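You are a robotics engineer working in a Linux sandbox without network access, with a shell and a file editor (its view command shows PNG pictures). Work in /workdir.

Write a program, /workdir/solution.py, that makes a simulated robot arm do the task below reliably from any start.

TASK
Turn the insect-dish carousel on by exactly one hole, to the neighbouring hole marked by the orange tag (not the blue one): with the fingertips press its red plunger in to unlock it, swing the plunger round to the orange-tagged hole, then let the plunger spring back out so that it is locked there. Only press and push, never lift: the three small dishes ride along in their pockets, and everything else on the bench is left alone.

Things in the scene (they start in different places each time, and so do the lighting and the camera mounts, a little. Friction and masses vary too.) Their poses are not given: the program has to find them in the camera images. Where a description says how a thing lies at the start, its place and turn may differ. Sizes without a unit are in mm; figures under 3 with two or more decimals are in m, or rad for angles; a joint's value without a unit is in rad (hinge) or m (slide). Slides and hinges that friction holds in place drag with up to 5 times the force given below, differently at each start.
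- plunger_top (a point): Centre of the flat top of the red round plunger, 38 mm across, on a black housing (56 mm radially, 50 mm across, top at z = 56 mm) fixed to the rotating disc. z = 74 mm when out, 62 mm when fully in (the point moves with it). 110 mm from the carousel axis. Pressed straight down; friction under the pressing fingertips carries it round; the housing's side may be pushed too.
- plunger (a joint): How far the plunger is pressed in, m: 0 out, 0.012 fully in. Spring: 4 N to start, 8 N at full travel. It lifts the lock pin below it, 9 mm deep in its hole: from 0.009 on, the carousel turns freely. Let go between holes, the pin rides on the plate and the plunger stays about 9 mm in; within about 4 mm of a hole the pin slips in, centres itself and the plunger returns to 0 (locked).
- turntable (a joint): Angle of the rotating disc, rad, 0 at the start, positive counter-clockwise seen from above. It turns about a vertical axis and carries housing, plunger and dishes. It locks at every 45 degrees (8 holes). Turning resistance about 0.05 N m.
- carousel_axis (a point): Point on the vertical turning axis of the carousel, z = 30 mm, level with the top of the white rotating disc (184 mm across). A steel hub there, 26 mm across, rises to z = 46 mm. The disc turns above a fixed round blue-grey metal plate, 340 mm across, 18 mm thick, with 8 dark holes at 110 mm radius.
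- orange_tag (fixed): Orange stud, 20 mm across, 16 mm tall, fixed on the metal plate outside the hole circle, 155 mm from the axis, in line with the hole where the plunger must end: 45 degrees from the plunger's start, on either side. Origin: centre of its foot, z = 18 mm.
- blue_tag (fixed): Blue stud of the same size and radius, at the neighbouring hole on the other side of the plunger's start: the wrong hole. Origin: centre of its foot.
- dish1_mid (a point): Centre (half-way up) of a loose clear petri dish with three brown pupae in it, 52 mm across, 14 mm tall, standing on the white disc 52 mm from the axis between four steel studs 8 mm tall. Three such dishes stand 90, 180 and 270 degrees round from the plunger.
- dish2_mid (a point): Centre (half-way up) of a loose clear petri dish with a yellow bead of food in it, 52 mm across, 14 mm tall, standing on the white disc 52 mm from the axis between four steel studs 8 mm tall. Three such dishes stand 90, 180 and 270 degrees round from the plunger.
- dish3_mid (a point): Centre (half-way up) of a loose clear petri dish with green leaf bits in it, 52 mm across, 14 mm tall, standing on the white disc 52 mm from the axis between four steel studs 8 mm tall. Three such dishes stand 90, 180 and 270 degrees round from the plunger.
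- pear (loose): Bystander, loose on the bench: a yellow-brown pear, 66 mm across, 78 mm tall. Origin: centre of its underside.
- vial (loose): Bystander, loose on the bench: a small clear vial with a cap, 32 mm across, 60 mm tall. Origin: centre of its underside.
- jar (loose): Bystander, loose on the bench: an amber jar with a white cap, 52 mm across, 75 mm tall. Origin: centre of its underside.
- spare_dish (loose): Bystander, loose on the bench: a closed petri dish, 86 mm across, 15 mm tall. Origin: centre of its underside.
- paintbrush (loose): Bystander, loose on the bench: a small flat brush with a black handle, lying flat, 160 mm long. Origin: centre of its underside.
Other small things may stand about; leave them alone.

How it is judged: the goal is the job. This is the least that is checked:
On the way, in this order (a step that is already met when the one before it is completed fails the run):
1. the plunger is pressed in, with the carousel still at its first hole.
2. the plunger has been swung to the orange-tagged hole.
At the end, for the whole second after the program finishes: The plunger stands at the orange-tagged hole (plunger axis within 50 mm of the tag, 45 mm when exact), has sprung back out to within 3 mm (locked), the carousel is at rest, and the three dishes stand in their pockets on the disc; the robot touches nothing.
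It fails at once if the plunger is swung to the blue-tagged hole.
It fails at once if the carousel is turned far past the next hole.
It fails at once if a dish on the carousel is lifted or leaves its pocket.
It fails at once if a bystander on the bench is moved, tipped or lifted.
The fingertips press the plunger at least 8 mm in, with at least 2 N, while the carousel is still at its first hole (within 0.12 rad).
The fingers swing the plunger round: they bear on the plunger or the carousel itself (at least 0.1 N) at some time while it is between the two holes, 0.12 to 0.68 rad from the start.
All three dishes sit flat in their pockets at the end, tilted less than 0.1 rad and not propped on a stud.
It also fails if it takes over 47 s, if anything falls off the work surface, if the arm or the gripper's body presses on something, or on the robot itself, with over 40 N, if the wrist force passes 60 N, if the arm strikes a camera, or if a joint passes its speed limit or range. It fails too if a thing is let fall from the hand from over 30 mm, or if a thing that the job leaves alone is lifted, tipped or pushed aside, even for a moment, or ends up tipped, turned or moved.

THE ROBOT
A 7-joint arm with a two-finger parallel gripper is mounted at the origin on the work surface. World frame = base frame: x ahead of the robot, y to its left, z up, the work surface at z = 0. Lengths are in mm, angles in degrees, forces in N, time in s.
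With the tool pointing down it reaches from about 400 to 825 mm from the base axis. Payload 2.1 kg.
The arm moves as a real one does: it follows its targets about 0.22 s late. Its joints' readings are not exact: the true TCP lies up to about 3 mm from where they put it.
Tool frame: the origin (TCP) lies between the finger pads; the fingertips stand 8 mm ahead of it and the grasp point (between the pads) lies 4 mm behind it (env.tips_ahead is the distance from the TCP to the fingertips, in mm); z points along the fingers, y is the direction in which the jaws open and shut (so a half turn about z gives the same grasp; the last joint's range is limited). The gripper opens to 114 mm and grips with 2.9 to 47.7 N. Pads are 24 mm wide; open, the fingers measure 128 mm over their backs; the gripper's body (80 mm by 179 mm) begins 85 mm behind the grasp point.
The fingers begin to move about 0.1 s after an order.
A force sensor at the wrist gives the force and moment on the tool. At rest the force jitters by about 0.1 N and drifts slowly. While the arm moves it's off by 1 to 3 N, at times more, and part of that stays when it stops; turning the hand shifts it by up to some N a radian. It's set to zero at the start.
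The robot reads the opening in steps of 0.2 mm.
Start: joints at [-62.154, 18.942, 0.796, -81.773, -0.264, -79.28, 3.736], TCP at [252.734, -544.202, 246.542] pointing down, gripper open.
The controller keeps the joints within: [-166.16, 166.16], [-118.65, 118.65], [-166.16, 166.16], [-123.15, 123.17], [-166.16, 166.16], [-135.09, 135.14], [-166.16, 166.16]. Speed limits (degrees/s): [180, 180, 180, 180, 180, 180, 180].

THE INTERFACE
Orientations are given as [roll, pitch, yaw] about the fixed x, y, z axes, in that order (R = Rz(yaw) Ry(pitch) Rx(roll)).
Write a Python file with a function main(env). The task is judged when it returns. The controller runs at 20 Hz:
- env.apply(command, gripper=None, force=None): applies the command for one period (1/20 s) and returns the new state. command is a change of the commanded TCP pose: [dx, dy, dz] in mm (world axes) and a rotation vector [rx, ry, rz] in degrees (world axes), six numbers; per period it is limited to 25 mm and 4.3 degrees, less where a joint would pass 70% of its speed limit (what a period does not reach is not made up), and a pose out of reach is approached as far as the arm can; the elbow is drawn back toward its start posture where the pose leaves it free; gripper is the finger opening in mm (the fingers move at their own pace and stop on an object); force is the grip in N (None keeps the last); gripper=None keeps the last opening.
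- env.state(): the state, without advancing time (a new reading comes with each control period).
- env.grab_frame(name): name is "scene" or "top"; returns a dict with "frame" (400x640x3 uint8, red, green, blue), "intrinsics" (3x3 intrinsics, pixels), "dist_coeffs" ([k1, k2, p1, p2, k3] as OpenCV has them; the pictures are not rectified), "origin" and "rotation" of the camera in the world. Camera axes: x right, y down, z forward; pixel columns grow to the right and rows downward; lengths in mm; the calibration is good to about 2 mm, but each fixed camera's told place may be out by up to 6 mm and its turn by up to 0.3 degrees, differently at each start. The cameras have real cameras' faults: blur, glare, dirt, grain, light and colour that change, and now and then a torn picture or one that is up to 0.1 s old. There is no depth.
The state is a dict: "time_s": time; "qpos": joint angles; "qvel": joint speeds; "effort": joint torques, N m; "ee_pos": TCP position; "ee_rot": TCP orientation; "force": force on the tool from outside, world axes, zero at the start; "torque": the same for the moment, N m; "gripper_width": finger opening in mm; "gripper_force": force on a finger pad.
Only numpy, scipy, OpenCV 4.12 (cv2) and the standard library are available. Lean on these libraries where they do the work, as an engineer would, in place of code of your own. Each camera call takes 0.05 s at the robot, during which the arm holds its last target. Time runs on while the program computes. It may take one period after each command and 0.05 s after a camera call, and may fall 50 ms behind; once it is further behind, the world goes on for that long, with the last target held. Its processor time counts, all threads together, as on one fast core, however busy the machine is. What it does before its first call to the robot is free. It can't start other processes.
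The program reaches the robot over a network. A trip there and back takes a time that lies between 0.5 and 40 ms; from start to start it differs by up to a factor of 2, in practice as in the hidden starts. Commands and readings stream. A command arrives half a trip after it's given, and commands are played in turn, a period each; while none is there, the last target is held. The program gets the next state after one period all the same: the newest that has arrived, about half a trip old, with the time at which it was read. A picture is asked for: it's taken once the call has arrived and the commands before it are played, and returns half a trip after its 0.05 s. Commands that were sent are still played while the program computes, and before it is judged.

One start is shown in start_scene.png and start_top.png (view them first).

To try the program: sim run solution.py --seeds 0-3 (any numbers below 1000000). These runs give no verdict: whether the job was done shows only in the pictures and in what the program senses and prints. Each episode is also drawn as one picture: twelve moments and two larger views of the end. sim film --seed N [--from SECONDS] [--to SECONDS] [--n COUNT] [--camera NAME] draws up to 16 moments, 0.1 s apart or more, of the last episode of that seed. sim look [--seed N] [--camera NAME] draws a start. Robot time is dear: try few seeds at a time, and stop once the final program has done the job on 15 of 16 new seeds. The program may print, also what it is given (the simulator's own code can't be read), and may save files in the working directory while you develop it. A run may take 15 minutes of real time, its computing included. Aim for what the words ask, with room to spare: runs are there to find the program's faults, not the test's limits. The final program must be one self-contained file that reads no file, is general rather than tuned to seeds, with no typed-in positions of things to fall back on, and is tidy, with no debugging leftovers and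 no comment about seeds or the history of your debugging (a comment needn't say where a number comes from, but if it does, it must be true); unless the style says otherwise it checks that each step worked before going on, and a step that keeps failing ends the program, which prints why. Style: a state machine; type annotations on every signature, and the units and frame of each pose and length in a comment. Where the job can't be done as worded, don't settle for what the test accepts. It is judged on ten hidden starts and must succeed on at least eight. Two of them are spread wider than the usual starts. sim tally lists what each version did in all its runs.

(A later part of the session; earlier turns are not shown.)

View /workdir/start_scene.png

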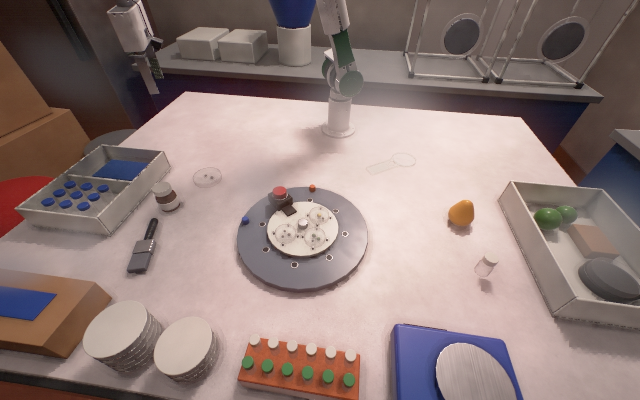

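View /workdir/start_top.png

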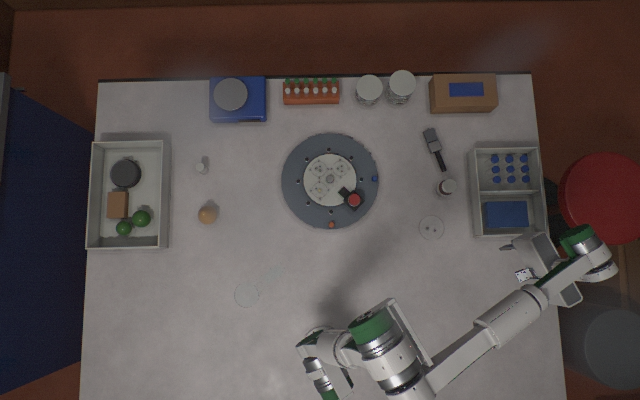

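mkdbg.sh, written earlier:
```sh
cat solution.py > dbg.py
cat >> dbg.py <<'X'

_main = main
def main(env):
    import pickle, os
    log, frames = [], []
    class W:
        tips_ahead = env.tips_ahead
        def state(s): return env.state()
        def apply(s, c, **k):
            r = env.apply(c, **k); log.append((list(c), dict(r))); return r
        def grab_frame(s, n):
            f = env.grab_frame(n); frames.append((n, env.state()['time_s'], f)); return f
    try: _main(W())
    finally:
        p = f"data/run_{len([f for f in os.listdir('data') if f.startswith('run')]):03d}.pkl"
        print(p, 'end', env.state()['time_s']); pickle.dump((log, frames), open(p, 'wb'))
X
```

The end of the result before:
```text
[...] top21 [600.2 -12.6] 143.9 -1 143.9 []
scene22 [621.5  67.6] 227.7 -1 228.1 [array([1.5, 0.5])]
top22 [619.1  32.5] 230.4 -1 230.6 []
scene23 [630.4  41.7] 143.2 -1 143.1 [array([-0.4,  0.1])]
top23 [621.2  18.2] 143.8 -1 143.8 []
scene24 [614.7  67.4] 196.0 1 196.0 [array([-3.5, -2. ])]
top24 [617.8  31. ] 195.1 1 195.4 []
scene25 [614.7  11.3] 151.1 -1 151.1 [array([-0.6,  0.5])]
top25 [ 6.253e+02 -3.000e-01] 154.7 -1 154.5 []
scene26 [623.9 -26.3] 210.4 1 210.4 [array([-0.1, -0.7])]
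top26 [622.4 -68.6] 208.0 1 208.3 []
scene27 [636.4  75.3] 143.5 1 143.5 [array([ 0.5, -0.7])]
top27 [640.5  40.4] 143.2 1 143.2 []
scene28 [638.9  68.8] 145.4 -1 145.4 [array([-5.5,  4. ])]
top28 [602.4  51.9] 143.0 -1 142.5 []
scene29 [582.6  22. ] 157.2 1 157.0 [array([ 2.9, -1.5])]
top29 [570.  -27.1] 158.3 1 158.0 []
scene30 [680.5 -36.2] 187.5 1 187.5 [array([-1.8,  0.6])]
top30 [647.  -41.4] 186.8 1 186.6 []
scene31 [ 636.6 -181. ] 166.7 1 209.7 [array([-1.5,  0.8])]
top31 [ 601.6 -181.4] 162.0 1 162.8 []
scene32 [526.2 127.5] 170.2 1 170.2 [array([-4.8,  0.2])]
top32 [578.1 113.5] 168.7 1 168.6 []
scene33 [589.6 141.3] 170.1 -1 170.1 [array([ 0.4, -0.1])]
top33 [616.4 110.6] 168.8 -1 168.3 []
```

```bash
cd /workdir; sh mkdbg.sh; sim run dbg.py --seeds 2; cat > pl.py <<'E'
import pickle,sys,numpy as np
log,fr=pickle.load(open(sys.argv[1],'rb'))
t0,t1,k=float(sys.argv[2]),float(sys.argv[3]),int(sys.argv[4])
cum=np.cumsum([c for c,s in log],axis=0)
np.set_printoptions(suppress=True,precision=2,linewidth=200)
for i,(c,s) in enumerate(log):
    if t0<=s['time_s']<=t1 and i%k==0: print(f"{s['time_s']:.2f} cz={cum[i,2]+log[0][1]['ee_pos'][2]-8:.2f}",s['ee_pos']-[0,0,8],s['ee_rot'].round(1),s['force'],round(s['gripper_width'],1))
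E
python3 pl.py data/run_000.pkl 0 50 3
```

```text
seed 2: ran (26.17 s, 0.15 s of it while the program computed)
  peaks (forces smoothed over 0.04 s; joint_speed as a share of its limit): {'wrist_N': 16.33, 'joint_speed': 0.19}
  printed:
    SURVEY 0.0
    APPROACH 0.0
    PRESS 6.1583
    foot [519.04185004  20.29614031] 61.01577664631408
    SWING 12.0583
    ALIGN 15.9583
    align 4.32490660464187 -0.6320464835429371
    align 0.4910779062348446 -0.48157893571789795
    RELEASE 17.1167
    release 6.588788667143186 -0.4541094337996846
    WITHDRAW 20.3167
    INSPECT 24.5167
    inspect 1.182659952759253 True
    data/run_000.pkl end 24.825
seed 2 drawn, picture: /workdir/pics/film_5_2.png
1 run
0.46 cz=236.37 [ 254.59 -541.47  236.4 ] [-179.7    0.3  -65. ] [ 0.06  0.03 -0.08] 113.6
0.61 cz=235.96 [ 254.15 -542.49  237.53] [-179.9    0.   -65. ] [-0.1  -0.15 -0.29] 105.2
0.76 cz=235.06 [ 257.47 -540.87  238.21] [179.8  -0.2 -64.2] [-0.29 -0.55 -0.1 ] 85.7
0.91 cz=233.71 [ 269.52 -533.33  237.48] [179.7  -0.2 -61.9] [ 0.53 -0.76 -0.08] 65.5
1.06 cz=231.93 [ 289.13 -520.21  236.25] [179.7  -0.3 -58.2] [-0.54 -0.69  0.37] 45.1
1.21 cz=229.77 [ 314.27 -501.47  234.64] [179.7  -0.3 -53.3] [-1.24 -0.75  0.11] 24.9
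1.36 cz=227.30 [ 343.5  -476.75  232.64] [179.7  -0.3 -47.1] [-0.64 -0.69 -1.49] 4.8
1.51 cz=224.59 [ 375.14 -445.87  230.32] [179.7  -0.3 -40. ] [ 0.4  -0.16 -0.96] 0.5
1.66 cz=221.70 [ 407.29 -409.02  227.76] [179.7  -0.3 -32.1] [-0.53 -0.39 -0.49] 0.5
1.81 cz=218.71 [ 437.97 -366.82  225.  ] [179.7  -0.3 -23.5] [ 0.78  0.59 -1.09] 0.5
1.96 cz=215.71 [ 465.5  -320.43  222.13] [179.7  -0.3 -14.6] [-0.69  0.08  0.37] 0.5
2.11 cz=212.78 [ 488.58 -271.27  219.21] [179.7  -0.3  -5.6] [ 0.7  -0.38 -1.22] 0.5
2.26 cz=209.99 [ 506.7  -220.39  216.31] [179.7  -0.3   3.4] [ 0.    0.22 -0.  ] 0.5
2.41 cz=207.43 [ 519.13 -171.26  213.56] [179.7  -0.3  12. ] [-0.8   1.53  0.06] 0.5
2.56 cz=205.17 [ 526.34 -125.52  210.98] [179.7  -0.3  20. ] [0.05 0.43 0.78] 0.5
2.71 cz=203.26 [529.42 -84.66 208.68] [179.7  -0.3  27.1] [-0.24  1.36 -0.66] 0.5
2.86 cz=201.76 [529.54 -49.42 206.67] [179.6  -0.3  33.3] [-0.63  1.09 -0.44] 0.5
3.01 cz=200.70 [527.94 -21.1  205.04] [179.6  -0.3  38.3] [-0.63  0.43  0.01] 0.5
3.16 cz=200.13 [525.95   0.22 203.72] [179.7  -0.3  41.9] [-0.06  0.65  0.49] 0.5
3.31 cz=197.65 [524.19  11.28 202.76] [179.7  -0.3  43.9] [-0.07  0.08  0.22] 0.5
3.46 cz=165.82 [523.74  15.02 200.2 ] [179.5  -0.4  44.7] [-0.23  0.61  1.  ] 0.5
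3.61 cz=117.21 [523.61  15.77 177.28] [179.6  -0.4  44.9] [-0.64  0.33  0.82] 0.5
3.76 cz=85.39 [523.6   13.71 137.26] [179.6  -0.3  44.6] [-0.72  1.09  0.11] 0.5
3.91 cz=83.02 [522.56  11.24 103.78] [179.7  -0.2  44.4] [-0.41  1.07 -0.  ] 0.5
4.06 cz=83.02 [522.27  12.78  90.76] [179.7  -0.2  44.6] [ 0.31  0.41 -0.66] 0.5
4.21 cz=83.02 [522.99  14.74  87.08] [179.6  -0.2  44.8] [-0.51  0.78  0.31] 0.5
4.36 cz=82.52 [522.12  16.25  85.15] [179.7  -0.2  44.9] [-0.34  0.4   0.16] 0.5
4.51 cz=80.68 [520.77  17.67  83.6 ] [-179.9    0.1   45.1] [-0.59  0.86  0.33] 0.5
4.66 cz=79.63 [523.25  19.8   82.78] [-179.9    0.    45.2] [-0.27  0.5   0.38] 0.5
4.81 cz=79.63 [525.37  22.75  81.99] [-180.    -0.2   45.4] [-0.04  0.91 -0.4 ] 0.5
4.96 cz=79.63 [525.54  22.38  81.77] [180.   -0.1  45.3] [-0.47  0.43 -0.29] 0.5
5.11 cz=79.63 [525.34  21.33  81.75] [-180.    -0.1   45.2] [-0.13  0.31 -0.29] 0.5
5.26 cz=80.02 [525.21  20.8   81.78] [-180.    -0.    45.1] [-0.19  0.58  0.02] 0.5
5.41 cz=80.70 [525.06  20.23  82.06] [-180.    0.   45.] [-0.49  0.91  0.15] 0.5
5.56 cz=80.88 [524.87  19.32  82.6 ] [-180.     0.    44.9] [-0.65  0.77  0.27] 0.5
5.71 cz=80.88 [524.75  18.83  82.91] [-180.     0.    44.9] [-0.23  0.5   0.27] 0.5
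5.86 cz=80.88 [524.71  18.75  83.  ] [-180.     0.    44.9] [-0.5   0.42  0.21] 0.5
6.01 cz=80.88 [524.68  18.74  83.  ] [-180.     0.    44.9] [-0.46  0.56  0.3 ] 0.5
6.16 cz=80.88 [524.68  18.74  83.01] [-180.     0.    44.9] [-0.47  0.68  0.2 ] 0.5
6.31 cz=79.38 [524.59  18.72  82.88] [-180.     0.1   44.9] [-0.46  0.68  0.05] 0.5
6.46 cz=77.88 [524.42  18.69  81.88] [-179.9    0.1   44.9] [-0.53  0.57  0.16] 0.5
6.61 cz=76.38 [524.65  18.71  80.58] [-180.     0.1   44.9] [-0.47  0.36 -0.31] 0.5
6.76 cz=74.88 [524.92  18.75  79.26] [-180.     0.    44.9] [-0.01  0.53 -0.16] 0.5
6.91 cz=73.38 [525.21  18.77  77.93] [-180.     0.    44.9] [-0.37  0.65  0.17] 0.5
7.06 cz=71.88 [525.51  18.8   76.63] [180.   -0.   44.9] [-0.22  0.6   0.14] 0.5
7.21 cz=70.38 [525.84  18.84  75.33] [180.   -0.   44.9] [-0.42  0.6   0.27] 0.5
7.36 cz=68.88 [525.93  18.85  73.9 ] [180.   -0.   44.9] [-0.58  0.83  0.2 ] 0.5
7.51 cz=68.08 [525.7   18.84  72.95] [180.   -0.   44.9] [-0.37  0.84  3.7 ] 0.5
7.66 cz=67.63 [525.7   18.84  71.72] [179.9  -0.   44.9] [-0.18  0.8   4.47] 0.5
7.81 cz=67.18 [525.69  18.83  70.65] [179.9  -0.1  44.9] [-0.4   0.76  4.56] 0.5
7.96 cz=66.73 [525.68  18.84  70.  ] [179.9  -0.1  44.9] [0.38 0.75 5.  ] 0.5
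8.11 cz=66.28 [525.66  18.83  69.43] [179.9  -0.1  44.9] [1.04 0.93 5.33] 0.5
8.26 cz=65.83 [525.65  18.82  68.93] [179.9  -0.1  44.9] [1.03 0.93 5.17] 0.5
8.41 cz=65.38 [525.65  18.83  68.46] [179.9  -0.1  45. ] [1.4  0.85 5.65] 0.5
8.56 cz=64.93 [525.64  18.82  68.  ] [179.9  -0.1  45. ] [1.42 0.78 5.51] 0.5
8.71 cz=64.48 [525.64  18.82  67.54] [179.9  -0.1  45. ] [1.48 0.77 5.54] 0.5
8.86 cz=64.03 [525.64  18.82  67.09] [179.9  -0.1  45. ] [1.51 0.77 5.93] 0.5
9.01 cz=63.58 [525.62  18.82  66.65] [179.9  -0.1  45. ] [1.47 0.92 6.08] 0.5
9.16 cz=63.13 [525.63  18.82  66.22] [179.9  -0.1  45. ] [1.75 0.67 5.95] 0.5
9.31 cz=62.68 [525.63  18.83  65.79] [179.9  -0.1  45. ] [1.71 0.86 6.27] 0.5
9.46 cz=62.23 [525.62  18.81  65.36] [179.9  -0.1  45. ] [1.56 0.98 6.76] 0.5
9.61 cz=61.78 [525.63  18.82  64.95] [179.9  -0.1  45. ] [1.39 0.92 6.71] 0.5
9.76 cz=61.33 [525.62  18.81  64.54] [179.9  -0.1  45. ] [1.19 0.75 6.87] 0.5
9.91 cz=60.88 [525.63  18.81  64.13] [179.9  -0.1  45. ] [1.18 0.7  6.92] 0.5
10.06 cz=60.43 [525.63  18.82  63.72] [179.9  -0.1  45. ] [1.19 0.82 7.17] 0.5
10.21 cz=59.98 [525.63  18.81  63.33] [179.9  -0.1  45. ] [0.94 0.83 7.02] 0.5
10.36 cz=59.53 [525.64  18.82  62.94] [179.9  -0.1  45. ] [1.1  0.72 7.2 ] 0.5
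10.51 cz=59.08 [525.64  18.82  62.55] [179.9  -0.1  45. ] [0.86 0.9  7.38] 0.5
10.66 cz=58.63 [525.64  18.82  62.17] [179.9  -0.1  44.9] [0.81 1.07 7.29] 0.5
10.81 cz=58.18 [525.64  18.81  61.78] [179.9  -0.1  44.9] [0.56 1.11 7.61] 0.5
10.96 cz=57.73 [525.64  18.81  61.4 ] [179.9  -0.1  44.9] [0.49 0.67 7.63] 0.5
11.11 cz=57.28 [525.64  18.81  61.11] [179.9  -0.1  44.9] [0.1  0.94 9.14] 0.5
11.26 cz=56.83 [525.65  18.81  61.08] [179.9  -0.1  44.9] [-0.24  0.99 10.99] 0.5
11.41 cz=56.68 [525.64  18.8   61.04] [179.9  -0.1  44.9] [-0.35  1.12 12.65] 0.5
11.56 cz=56.70 [525.63  18.82  61.02] [179.9  -0.1  44.9] [-0.31  1.18 13.34] 0.5
11.71 cz=56.74 [525.63  18.81  61.02] [179.9  -0.1  44.9] [-0.18  1.06 13.67] 0.5
11.86 cz=56.78 [525.63  18.81  61.02] [179.9  -0.1  44.9] [-0.18  1.09 13.88] 0.5
12.01 cz=56.83 [525.62  18.82  61.02] [179.9  -0.1  44.9] [-0.18  1.08 14.06] 0.5
12.31 cz=56.88 [525.62  18.81  61.01] [179.9  -0.1  44.9] [-0.12  1.08 13.99] 0.5
12.46 cz=56.94 [525.63  18.81  61.01] [179.9  -0.1  44.9] [ 0.07  0.95 14.3 ] 0.5
12.61 cz=57.00 [525.64  18.82  61.01] [179.9   0.   44.6] [-0.34  0.55 13.77] 0.5
12.76 cz=57.05 [525.66  18.88  61.01] [179.8   0.3  44. ] [-0.38  0.69 13.73] 0.5
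12.91 cz=57.10 [525.81  19.13  60.99] [179.8   0.5  42.7] [-1.53  0.35 14.25] 0.5
13.06 cz=57.16 [527.5   21.34  60.99] [179.9   0.5  41. ] [-1.28  0.37 14.23] 0.5
13.21 cz=57.22 [529.9   24.31  60.99] [179.8   0.5  39. ] [-1.55  0.16 13.72] 0.5
13.36 cz=57.27 [532.85  27.68  60.98] [179.8   0.5  36.7] [-1.41  0.39 13.53] 0.5
13.51 cz=57.31 [536.3   31.29  60.97] [179.8   0.5  34.1] [-1.42  0.67 13.76] 0.5
13.66 cz=57.35 [540.26  35.06  60.98] [179.8   0.5  31.2] [-1.15  0.34 13.43] 0.5
13.81 cz=57.38 [544.64  38.8   60.97] [179.8   0.5  28.2] [-1.48  0.18 13.36] 0.5
13.96 cz=57.40 [549.39  42.45  60.95] [179.7   0.5  25. ] [-1.44  0.83 13.16] 0.5
14.11 cz=57.43 [554.4   45.88  60.93] [179.7   0.5  21.8] [-0.6   0.18 12.94] 0.5
14.26 cz=57.45 [559.57  48.99  60.93] [179.7   0.5  18.7] [-1.42  0.46 12.59] 0.5
14.41 cz=57.45 [564.77  51.75  60.92] [179.7   0.5  15.6] [-1.05 -0.01 12.43] 0.5
14.56 cz=57.45 [569.84  54.11  60.91] [179.6   0.5  12.6] [-1.53  0.62 12.03] 0.5
14.71 cz=57.45 [574.67  56.07  60.9 ] [179.6   0.4   9.9] [-0.96  0.61 12.02] 0.5
14.86 cz=57.45 [579.12  57.63  60.88] [179.6   0.4   7.4] [-1.38  0.5  12.04] 0.5
15.01 cz=57.45 [583.05  58.84  60.87] [179.6   0.4   5.2] [-1.56  0.22 12.25] 0.5
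15.16 cz=57.44 [586.38  59.75  60.87] [179.6   0.4   3.4] [-1.57  0.63 11.96] 0.5
15.31 cz=57.43 [588.91  60.36  60.87] [179.6   0.4   2. ] [-1.18  0.39 11.86] 0.5
15.46 cz=57.42 [590.64  60.75  60.87] [179.5   0.4   1. ] [-1.14  0.19 11.56] 0.5
15.61 cz=57.41 [591.68  60.96  60.86] [179.5   0.4   0.5] [-1.24  0.22 11.76] 0.5
15.76 cz=57.41 [592.11  61.05  60.85] [179.5   0.4   0.3] [-1.23  0.39 12.33] 0.5
15.91 cz=57.41 [592.48  61.12  60.8 ] [179.5   0.4   0.2] [-1.36  0.57 13.93] 0.5
16.22 cz=57.47 [592.99  61.21  60.76] [179.5   0.4   0.1] [-1.84  0.38 16.61] 0.5
16.37 cz=57.60 [593.24  61.27  60.78] [179.5   0.4  -0. ] [-1.64  0.21 15.47] 0.5
16.52 cz=57.65 [593.66  61.34  60.86] [179.5   0.4  -0.6] [-1.12 -0.01 11.47] 0.5
16.67 cz=57.62 [594.9   61.56  60.86] [179.5   0.4  -1.3] [-1.08  0.11 10.48] 0.5
16.82 cz=57.62 [595.86  61.72  60.87] [179.5   0.4  -1.8] [-1.25 -0.25 10.88] 0.5
16.97 cz=57.62 [596.22  61.76  60.86] [179.5   0.4  -2. ] [-1.   -0.21 11.23] 0.5
17.12 cz=57.62 [596.5   61.81  60.83] [179.5   0.4  -2.1] [-1.16  0.26 12.4 ] 0.5
17.42 cz=58.82 [596.81  61.86  60.8 ] [179.5   0.4  -2.1] [-1.44  0.25 13.78] 0.5
17.57 cz=60.02 [596.81  61.87  60.82] [179.5   0.4  -2.1] [-1.09  0.17 13.21] 0.5
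17.72 cz=61.22 [596.81  61.87  60.87] [179.5   0.4  -2.1] [-0.24  0.01 10.51] 0.5
17.87 cz=62.42 [596.82  61.86  60.93] [179.5   0.5  -2.2] [0.09 0.24 7.72] 0.5
18.02 cz=63.62 [596.83  61.85  61.45] [179.6   0.5  -2.3] [-0.26 -0.16  7.71] 0.5
18.17 cz=64.82 [596.83  61.83  62.27] [179.6   0.5  -2.3] [0.11 0.05 7.42] 0.5
18.32 cz=65.62 [596.82  61.84  63.12] [179.6   0.4  -2.3] [0.32 0.26 7.13] 0.5
18.47 cz=65.62 [596.83  61.85  63.79] [179.6   0.4  -2.3] [-0.1   0.35  7.4 ] 0.5
18.62 cz=65.62 [596.83  61.85  64.07] [179.6   0.4  -2.3] [-0.32  0.12  6.81] 0.5
18.77 cz=65.62 [596.83  61.85  64.23] [179.6   0.4  -2.3] [0.08 0.17 6.84] 0.5
18.92 cz=65.62 [596.84  61.85  64.36] [179.6   0.5  -2.3] [-0.21  0.26  6.82] 0.5
19.07 cz=68.62 [596.84  61.85  64.66] [179.6   0.5  -2.3] [-0.24  0.13  6.68] 0.5
19.22 cz=71.62 [596.84  61.86  66.1 ] [179.6   0.4  -2.3] [-0.07  0.09  5.92] 0.5
19.37 cz=74.62 [596.85  61.85  68.53] [179.7   0.4  -2.3] [ 0.35 -0.03  5.17] 0.5
19.52 cz=77.62 [596.85  61.88  71.4 ] [179.6   0.4  -2.3] [ 0.47 -0.31  4.05] 0.5
19.67 cz=80.62 [594.99  66.    74.09] [-180.     0.7   -2.7] [ 0.01  0.59 -0.38] 0.5
19.82 cz=80.62 [597.65  68.01  78.83] [-179.9    0.3   -2.3] [0.08 0.22 0.13] 0.5
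19.97 cz=80.62 [598.64  66.75  81.41] [-179.9    0.1   -2.3] [-0.03  0.54 -0.43] 0.5
20.12 cz=80.62 [598.97  66.18  82.27] [-180.     0.1   -2.3] [ 0.05  0.43 -0.08] 0.5
20.27 cz=80.62 [599.12  65.95  82.59] [-180.     0.1   -2.3] [-0.15  0.51 -0.44] 0.5
20.42 cz=89.93 [599.09  65.87  82.77] [-180.     0.1   -2.3] [-0.2  0.3 -0.4] 0.5
20.57 cz=130.91 [598.46  65.85  90.83] [-180.     0.2   -2.3] [-0.07  0.29 -1.64] 0.5
20.72 cz=177.65 [599.35  65.8  121.39] [-180.     0.1   -2.3] [ 0.47  1.06 -0.77] 0.5
20.87 cz=197.88 [600.58  65.93 162.63] [-179.9   -0.    -2.3] [-0.3  -0.79  0.41] 0.5
21.02 cz=198.08 [600.58  65.85 189.7 ] [-179.9   -0.2   -2.3] [0.61 1.18 1.09] 0.5
21.17 cz=198.67 [599.73  63.14 197.36] [-179.9    0.    -2.6] [-0.28  0.42  0.4 ] 0.5
21.32 cz=199.63 [600.31  54.63 199.45] [-180.     0.1   -3.3] [-0.3   1.46  0.32] 0.5
21.47 cz=200.95 [601.51  36.74 201.29] [-180.     0.1   -4.8] [-0.51  0.3   0.  ] 0.5
21.62 cz=202.60 [602.4   11.73 203.48] [-179.9   -0.    -6.9] [-0.63  0.86 -0.5 ] 0.5
21.77 cz=204.53 [602.08 -19.84 206.  ] [-179.9   -0.1   -9.5] [-0.09 -0.08  0.5 ] 0.5
21.92 cz=206.72 [599.43 -57.29 207.51] [-179.9   -0.1  -12.7] [ 0.84 -0.11  0.84] 0.5
22.07 cz=209.11 [593.61 -99.8  209.55] [-179.9   -0.1  -16.3] [ 1.06 -0.29  1.29] 0.5
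22.22 cz=211.66 [ 583.69 -146.14  211.85] [-179.9   -0.1  -20.3] [ 0.88 -0.01  0.32] 0.5
22.37 cz=214.29 [ 569.01 -194.82  214.31] [-179.9   -0.1  -24.5] [ 1.5  -0.53  0.22] 0.5
22.52 cz=216.97 [ 549.3  -244.24  216.9 ] [-179.9   -0.1  -29. ] [ 0.43  0.35 -0.53] 0.5
22.67 cz=219.62 [ 524.69 -292.78  219.53] [-180.    -0.1  -33.6] [ 0.18 -0.23 -0.24] 0.5
22.82 cz=222.20 [ 495.77 -338.92  222.2 ] [-180.    -0.1  -38.2] [ 0.92 -0.15  0.48] 0.5
22.97 cz=224.65 [ 463.3  -381.64  224.79] [-180.    -0.1  -42.7] [-0.91 -0.42 -1.08] 0.5
23.12 cz=226.91 [ 427.86 -420.58  227.29] [-180.    -0.1  -47.1] [-0.55 -1.23  0.28] 0.5
23.27 cz=228.94 [ 393.19 -452.76  229.62] [-180.    -0.1  -51.1] [ 0.8  -0.66 -0.16] 0.5
23.42 cz=230.69 [ 359.42 -479.68  231.74] [-180.    -0.1  -54.8] [0.44 0.24 0.37] 0.5
23.57 cz=232.12 [ 328.33 -501.19  233.6 ] [-180.    -0.1  -58. ] [ 0.64 -0.49  0.41] 0.5
23.72 cz=233.20 [ 301.29 -517.68  234.9 ] [-180.    -0.1  -60.6] [ 0.04 -0.25  0.66] 0.5
23.87 cz=233.92 [ 279.45 -529.56  235.51] [-180.    -0.   -62.8] [ 0.5  -0.32 -0.  ] 0.5
24.02 cz=234.25 [ 264.76 -537.01  235.25] [180.    0.1 -64.2] [-0.07 -0.71 -0.01] 0.5
24.17 cz=234.27 [ 257.89 -540.89  235.17] [180.    0.1 -64.8] [ 0.19  0.1  -0.08] 0.5
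24.32 cz=234.27 [ 256.16 -542.53  236.68] [-180.   -0.  -65.] [-0.04 -0.42 -0.12] 0.5
24.47 cz=234.27 [ 255.7  -542.82  237.47] [-180.    -0.1  -65. ] [ 0.14 -0.45  0.2 ] 0.5
```

```bash
cd /workdir; cat > pl.py <<'E'
import pickle,sys,numpy as np
log,fr=pickle.load(open(sys.argv[1],'rb'))
t0,t1,k=float(sys.argv[2]),float(sys.argv[3]),int(sys.argv[4])
cum=np.cumsum([c for c,s in log],axis=0)
np.set_printoptions(suppress=True,precision=2,linewidth=220)
for i,(c,s) in enumerate(log):
    if t0<=s['time_s']<=t1 and i%k==0: print(f"{s['time_s']:.2f} cmd-act",cum[i,:3]+log[0][1]['ee_pos']-s['ee_pos'],s['ee_pos']-[0,0,8],s['ee_rot'].round(1),s['force'],s['torque'], s['qpos'] if len(sys.argv)>5 else '')
E
python3 pl.py data/run_000.pkl 19.3 20.2 1 q; python3 pl.py data/run_000.pkl 12 18 4 q; python3 pl.py data/run_000.pkl 5.9 6.2 4 q
python3 - <<'E'
import pickle,cv2,numpy as np
log,fr=pickle.load(open('/workdir/data/run_000.pkl','rb'))
ims=[cv2.resize(f['frame'][120:280,220:400],None,fx=3,fy=3,interpolation=cv2.INTER_CUBIC) for n,t,f in fr[::3] if n=='scene']
ims+= [ims[0]*0]*(6-len(ims))
cv2.imwrite('/workdir/v.png',np.vstack([np.hstack(ims[:3]),np.hstack(ims[3:6])])[:,:,::-1])
E
```

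View /workdir/v.png

View /workdir/pics/film_5_2.png

```text
19.32 cmd-act [4.23 6.8  5.94] [596.84  61.86  67.69] [179.7   0.4  -2.3] [0.33 0.14 5.7 ] [-0.07 -0.07  0.04] [ 11.13  27.03  -2.06 -93.64   0.79 -59.83  11.21]
19.37 cmd-act [4.22 6.81 6.09] [596.85  61.85  68.53] [179.7   0.4  -2.3] [ 0.35 -0.03  5.17] [-0.08 -0.08  0.04] [ 11.1   26.98  -2.03 -93.6    0.77 -59.93  11.22]
19.42 cmd-act [4.23 6.81 6.23] [596.84  61.85  69.39] [179.7   0.4  -2.3] [ 0.36 -0.06  4.59] [-0.08 -0.11  0.03] [ 11.08  26.92  -2.   -93.56   0.75 -60.03  11.24]
19.47 cmd-act [4.23 6.8  6.36] [596.84  61.86  70.26] [179.7   0.4  -2.3] [0.8  0.   4.67] [-0.1  -0.13  0.03] [ 11.06  26.86  -1.97 -93.52   0.74 -60.13  11.27]
19.52 cmd-act [4.21 6.78 6.22] [596.85  61.88  71.4 ] [179.6   0.4  -2.3] [ 0.47 -0.31  4.05] [-0.12 -0.11  0.02] [ 11.03  26.79  -1.93 -93.46   0.7  -60.27  11.3 ]
19.57 cmd-act [4.2  6.78 5.81] [596.86  61.89  72.81] [179.6   0.4  -2.3] [-0.14 -0.28  3.54] [-0.15 -0.02  0.01] [ 11.01  26.7   -1.87 -93.39   0.62 -60.43  11.33]
19.62 cmd-act [4.85 4.16 6.21] [596.22  64.5   73.41] [-180.     0.5   -2.6] [-0.52  1.45 -0.49] [ 0.19 -0.01 -0.01] [ 10.97  26.63  -1.81 -93.36   1.11 -60.53  11.4 ]
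19.67 cmd-act [6.08 2.66 6.53] [594.99  66.    74.09] [-180.     0.7   -2.7] [ 0.01  0.59 -0.38] [ 0.07  0.01 -0.  ] [ 11.04  26.56  -1.71 -93.35   1.09 -60.78  11.69]
19.72 cmd-act [6.19 1.34 5.  ] [594.88  67.32  75.62] [-180.     0.7   -2.4] [-0.16 -0.24 -0.02] [ 0.02  0.01 -0.  ] [ 11.13  26.47  -1.64 -93.26   1.03 -60.97  11.55]
19.77 cmd-act [5.22 0.3  3.3 ] [595.85  68.36  77.32] [-179.9    0.6   -2.3] [0.12 0.89 0.23] [ 0.05 -0.   -0.  ] [ 11.13  26.37  -1.56 -93.16   1.01 -61.01  11.54]
19.82 cmd-act [3.42 0.65 1.79] [597.65  68.01  78.83] [-179.9    0.3   -2.3] [0.08 0.22 0.13] [ 0.01 -0.01  0.  ] [ 11.09  26.28  -1.54 -93.08   0.94 -60.89  11.53]
19.87 cmd-act [2.79 1.17 0.55] [598.28  67.49  80.07] [-179.9    0.2   -2.3] [-0.27  0.66 -0.09] [ 0.02 -0.01 -0.  ] [ 11.03  26.21  -1.53 -93.     0.89 -60.95  11.53]
19.92 cmd-act [ 2.6   1.6  -0.23] [598.47  67.07  80.85] [-179.9    0.1   -2.3] [-0.26  0.51 -0.21] [ 0.01 -0.02  0.  ] [ 10.98  26.16  -1.51 -92.97   0.86 -61.01  11.53]
19.97 cmd-act [ 2.42  1.91 -0.78] [598.64  66.75  81.41] [-179.9    0.1   -2.3] [-0.03  0.54 -0.43] [ 0.01 -0.02  0.  ] [ 10.94  26.12  -1.48 -92.94   0.84 -61.05  11.53]
20.02 cmd-act [ 2.29  2.14 -1.17] [598.78  66.52  81.79] [-179.9    0.1   -2.3] [-0.14  0.38 -0.15] [ 0.02 -0.01 -0.01] [ 10.9   26.1   -1.46 -92.92   0.82 -61.07  11.53]
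20.07 cmd-act [ 2.18  2.34 -1.45] [598.89  66.32  82.07] [-179.9    0.1   -2.3] [ 0.08  0.47 -0.02] [ 0.01 -0.01 -0.  ] [ 10.86  26.08  -1.43 -92.91   0.79 -61.09  11.53]
20.12 cmd-act [ 2.1   2.48 -1.65] [598.97  66.18  82.27] [-180.     0.1   -2.3] [ 0.05  0.43 -0.08] [ 0.02 -0.02 -0.  ] [ 10.83  26.06  -1.4  -92.91   0.78 -61.11  11.53]
20.17 cmd-act [ 2.04  2.6  -1.78] [599.03  66.06  82.41] [-180.     0.1   -2.3] [-0.17  0.17 -0.18] [ 0.01 -0.01 -0.01] [ 10.81  26.05  -1.38 -92.9    0.76 -61.12  11.53]
12.06 cmd-act [ 0.91  2.63 -4.17] [525.63  18.82  61.02] [179.9  -0.1  44.9] [-0.29  1.03 13.85] [ 0.18  0.02 -0.01] [   7.73   19.45   -1.98 -105.9     0.77  -54.53  -39.51]
12.41 cmd-act [ 1.36  3.27 -4.08] [525.62  18.81  61.  ] [179.9  -0.1  44.9] [-0.33  1.21 14.42] [ 0.17  0.02 -0.  ] [   7.81   19.46   -2.07 -105.89    0.8   -54.51  -39.53]
12.61 cmd-act [ 2.66  5.16 -4.01] [525.64  18.82  61.01] [179.9   0.   44.6] [-0.34  0.55 13.77] [0.1  0.02 0.05] [   7.96   19.53   -2.19 -105.81    0.76  -54.61  -39.15]
12.81 cmd-act [ 4.88  8.09 -3.95] [525.67  18.91  61.01] [179.8   0.4  43.7] [-0.49  0.58 13.57] [0.04 0.   0.1 ] [   8.29   19.71   -2.37 -105.59    0.49  -54.91  -37.91]
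13.01 cmd-act [ 7.02 10.6  -3.85] [526.73  20.34  60.99] [179.9   0.5  41.6] [-1.66  0.65 14.29] [0.02 0.27 0.09] [   8.69   19.98   -2.67 -105.24    0.6   -55.17  -35.8 ]
13.21 cmd-act [ 8.01 11.25 -3.77] [529.9   24.31  60.99] [179.8   0.5  39. ] [-1.55  0.16 13.72] [-0.01  0.24  0.09] [   9.33   20.38   -2.99 -104.69    0.75  -55.32  -32.94]
13.41 cmd-act [ 9.03 11.69 -3.7 ] [533.94  28.86  60.98] [179.8   0.5  35.8] [-1.66  0.23 13.37] [-0.    0.23  0.08] [  10.03   20.89   -3.34 -103.99    0.95  -55.53  -29.47]
13.61 cmd-act [ 9.96 11.8  -3.63] [538.89  33.8   60.97] [179.8   0.5  32.2] [-1.63 -0.19 13.36] [0.   0.23 0.08] [  10.77   21.51   -3.73 -103.13    1.17  -55.8   -25.53]
13.81 cmd-act [10.74 11.65 -3.59] [544.64  38.8   60.97] [179.8   0.5  28.2] [-1.48  0.18 13.36] [-0.01  0.23  0.08] [  11.51   22.22   -4.14 -102.14    1.4   -56.11  -21.27]
14.01 cmd-act [11.28 11.2  -3.53] [551.03  43.63  60.94] [179.7   0.5  24. ] [-1.93 -0.24 12.85] [-0.01  0.23  0.07] [  12.2    23.     -4.54 -101.04    1.66  -56.46  -16.87]
14.21 cmd-act [11.5  10.59 -3.49] [557.85  48.    60.94] [179.7   0.5  19.7] [-1.74  0.3  12.54] [-0.02  0.23  0.07] [ 12.8   23.81  -4.92 -99.87   1.91 -56.83 -12.47]
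14.41 cmd-act [11.4   9.88 -3.46] [564.77  51.75  60.92] [179.7   0.5  15.6] [-1.05 -0.01 12.43] [-0.03  0.24  0.07] [ 13.28  24.63  -5.26 -98.69   2.14 -57.22  -8.24]
14.61 cmd-act [10.95  9.16 -3.45] [571.48  54.81  60.9 ] [179.6   0.5  11.7] [-1.19  0.58 12.31] [-0.02  0.23  0.06] [ 13.64  25.4   -5.53 -97.55   2.35 -57.61  -4.31]
14.81 cmd-act [10.17  8.49 -3.44] [577.68  57.15  60.89] [179.6   0.4   8.2] [-1.4   0.29 11.98] [-0.02  0.23  0.05] [ 13.87  26.1   -5.72 -96.51   2.51 -57.96  -0.82]
15.01 cmd-act [ 9.09  7.91 -3.42] [583.05  58.84  60.87] [179.6   0.4   5.2] [-1.56  0.22 12.25] [-0.02  0.24  0.04] [ 13.98  26.7   -5.81 -95.62   2.62 -58.27   2.15]
15.21 cmd-act [ 7.81  7.44 -3.43] [587.32  59.98  60.87] [179.6   0.4   2.9] [-1.03  0.77 11.59] [0.   0.23 0.04] [ 14.    27.15  -5.81 -94.92   2.66 -58.52   4.5 ]
15.41 cmd-act [ 6.51  7.1  -3.44] [590.14  60.63  60.87] [179.5   0.4   1.3] [-0.87  0.13 11.76] [-0.03  0.21  0.05] [ 14.01  27.44  -5.81 -94.47   2.65 -58.68   6.16]
15.61 cmd-act [ 5.16  6.8  -3.45] [591.68  60.96  60.86] [179.5   0.4   0.5] [-1.24  0.22 11.76] [-0.05  0.2   0.05] [ 13.86  27.56  -5.6  -94.26   2.53 -58.75   7.1 ]
15.81 cmd-act [ 4.6   6.69 -3.44] [592.24  61.07  60.84] [179.5   0.4   0.2] [-1.17  0.32 12.56] [-0.04  0.23  0.04] [ 13.63  27.56  -5.29 -94.22   2.36 -58.78   7.48]
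16.17 cmd-act [ 3.97  6.58 -3.33] [592.96  61.2   60.77] [179.5   0.4   0.1] [-1.83  0.45 16.32] [-0.    0.33 -0.  ] [ 13.28  27.55  -4.8  -94.19   2.08 -58.81   7.8 ]
16.37 cmd-act [ 5.41  6.9  -3.18] [593.24  61.27  60.78] [179.5   0.4  -0. ] [-1.64  0.21 15.47] [-0.03  0.32  0.  ] [ 13.18  27.55  -4.66 -94.16   1.99 -58.83   8.04]
16.57 cmd-act [ 6.72  7.19 -3.23] [594.01  61.4   60.87] [179.5   0.4  -0.8] [-1.   -0.06 11.27] [-0.04  0.22  0.05] [ 13.05  27.6   -4.51 -94.05   1.95 -58.89   8.87]
16.77 cmd-act [ 5.43  6.98 -3.25] [595.64  61.68  60.87] [179.5   0.4  -1.7] [-1.09 -0.12 10.85] [-0.05  0.19  0.05] [ 12.93  27.74  -4.36 -93.82   1.87 -58.98   9.81]
16.97 cmd-act [ 4.85  6.9  -3.24] [596.22  61.76  60.86] [179.5   0.4  -2. ] [-1.   -0.21 11.23] [-0.04  0.21  0.05] [ 12.75  27.76  -4.13 -93.76   1.74 -59.01  10.21]
17.32 cmd-act [ 4.29  6.81 -2.78] [596.78  61.85  60.8 ] [179.5   0.4  -2.1] [-1.5   0.18 13.61] [-0.    0.27  0.02] [ 12.47  27.75  -3.75 -93.74   1.53 -59.03  10.47]
17.52 cmd-act [ 4.25  6.8  -1.18] [596.82  61.86  60.81] [179.5   0.4  -2.1] [-1.24  0.11 13.67] [-0.    0.23  0.02] [ 12.37  27.75  -3.61 -93.72   1.45 -59.08  10.54]
17.72 cmd-act [4.26 6.79 0.35] [596.81  61.87  60.87] [179.5   0.4  -2.1] [-0.24  0.01 10.51] [-0.02  0.01  0.02] [ 12.22  27.73  -3.4  -93.72   1.33 -59.14  10.64]
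17.92 cmd-act [4.24 6.8  1.79] [596.83  61.87  61.03] [179.5   0.5  -2.2] [-0.25 -0.16  7.72] [-0.02 -0.02  0.03] [ 12.02  27.69  -3.18 -93.73   1.27 -59.18  10.72]
6.06 cmd-act [ 1.85  2.69 -2.13] [524.68  18.75  83.01] [-180.     0.    44.9] [-0.42  0.35  0.27] [ 0.02 -0.02  0.  ] [   1.36   16.77    5.64 -105.95   -1.94  -57.44  -37.12]
```

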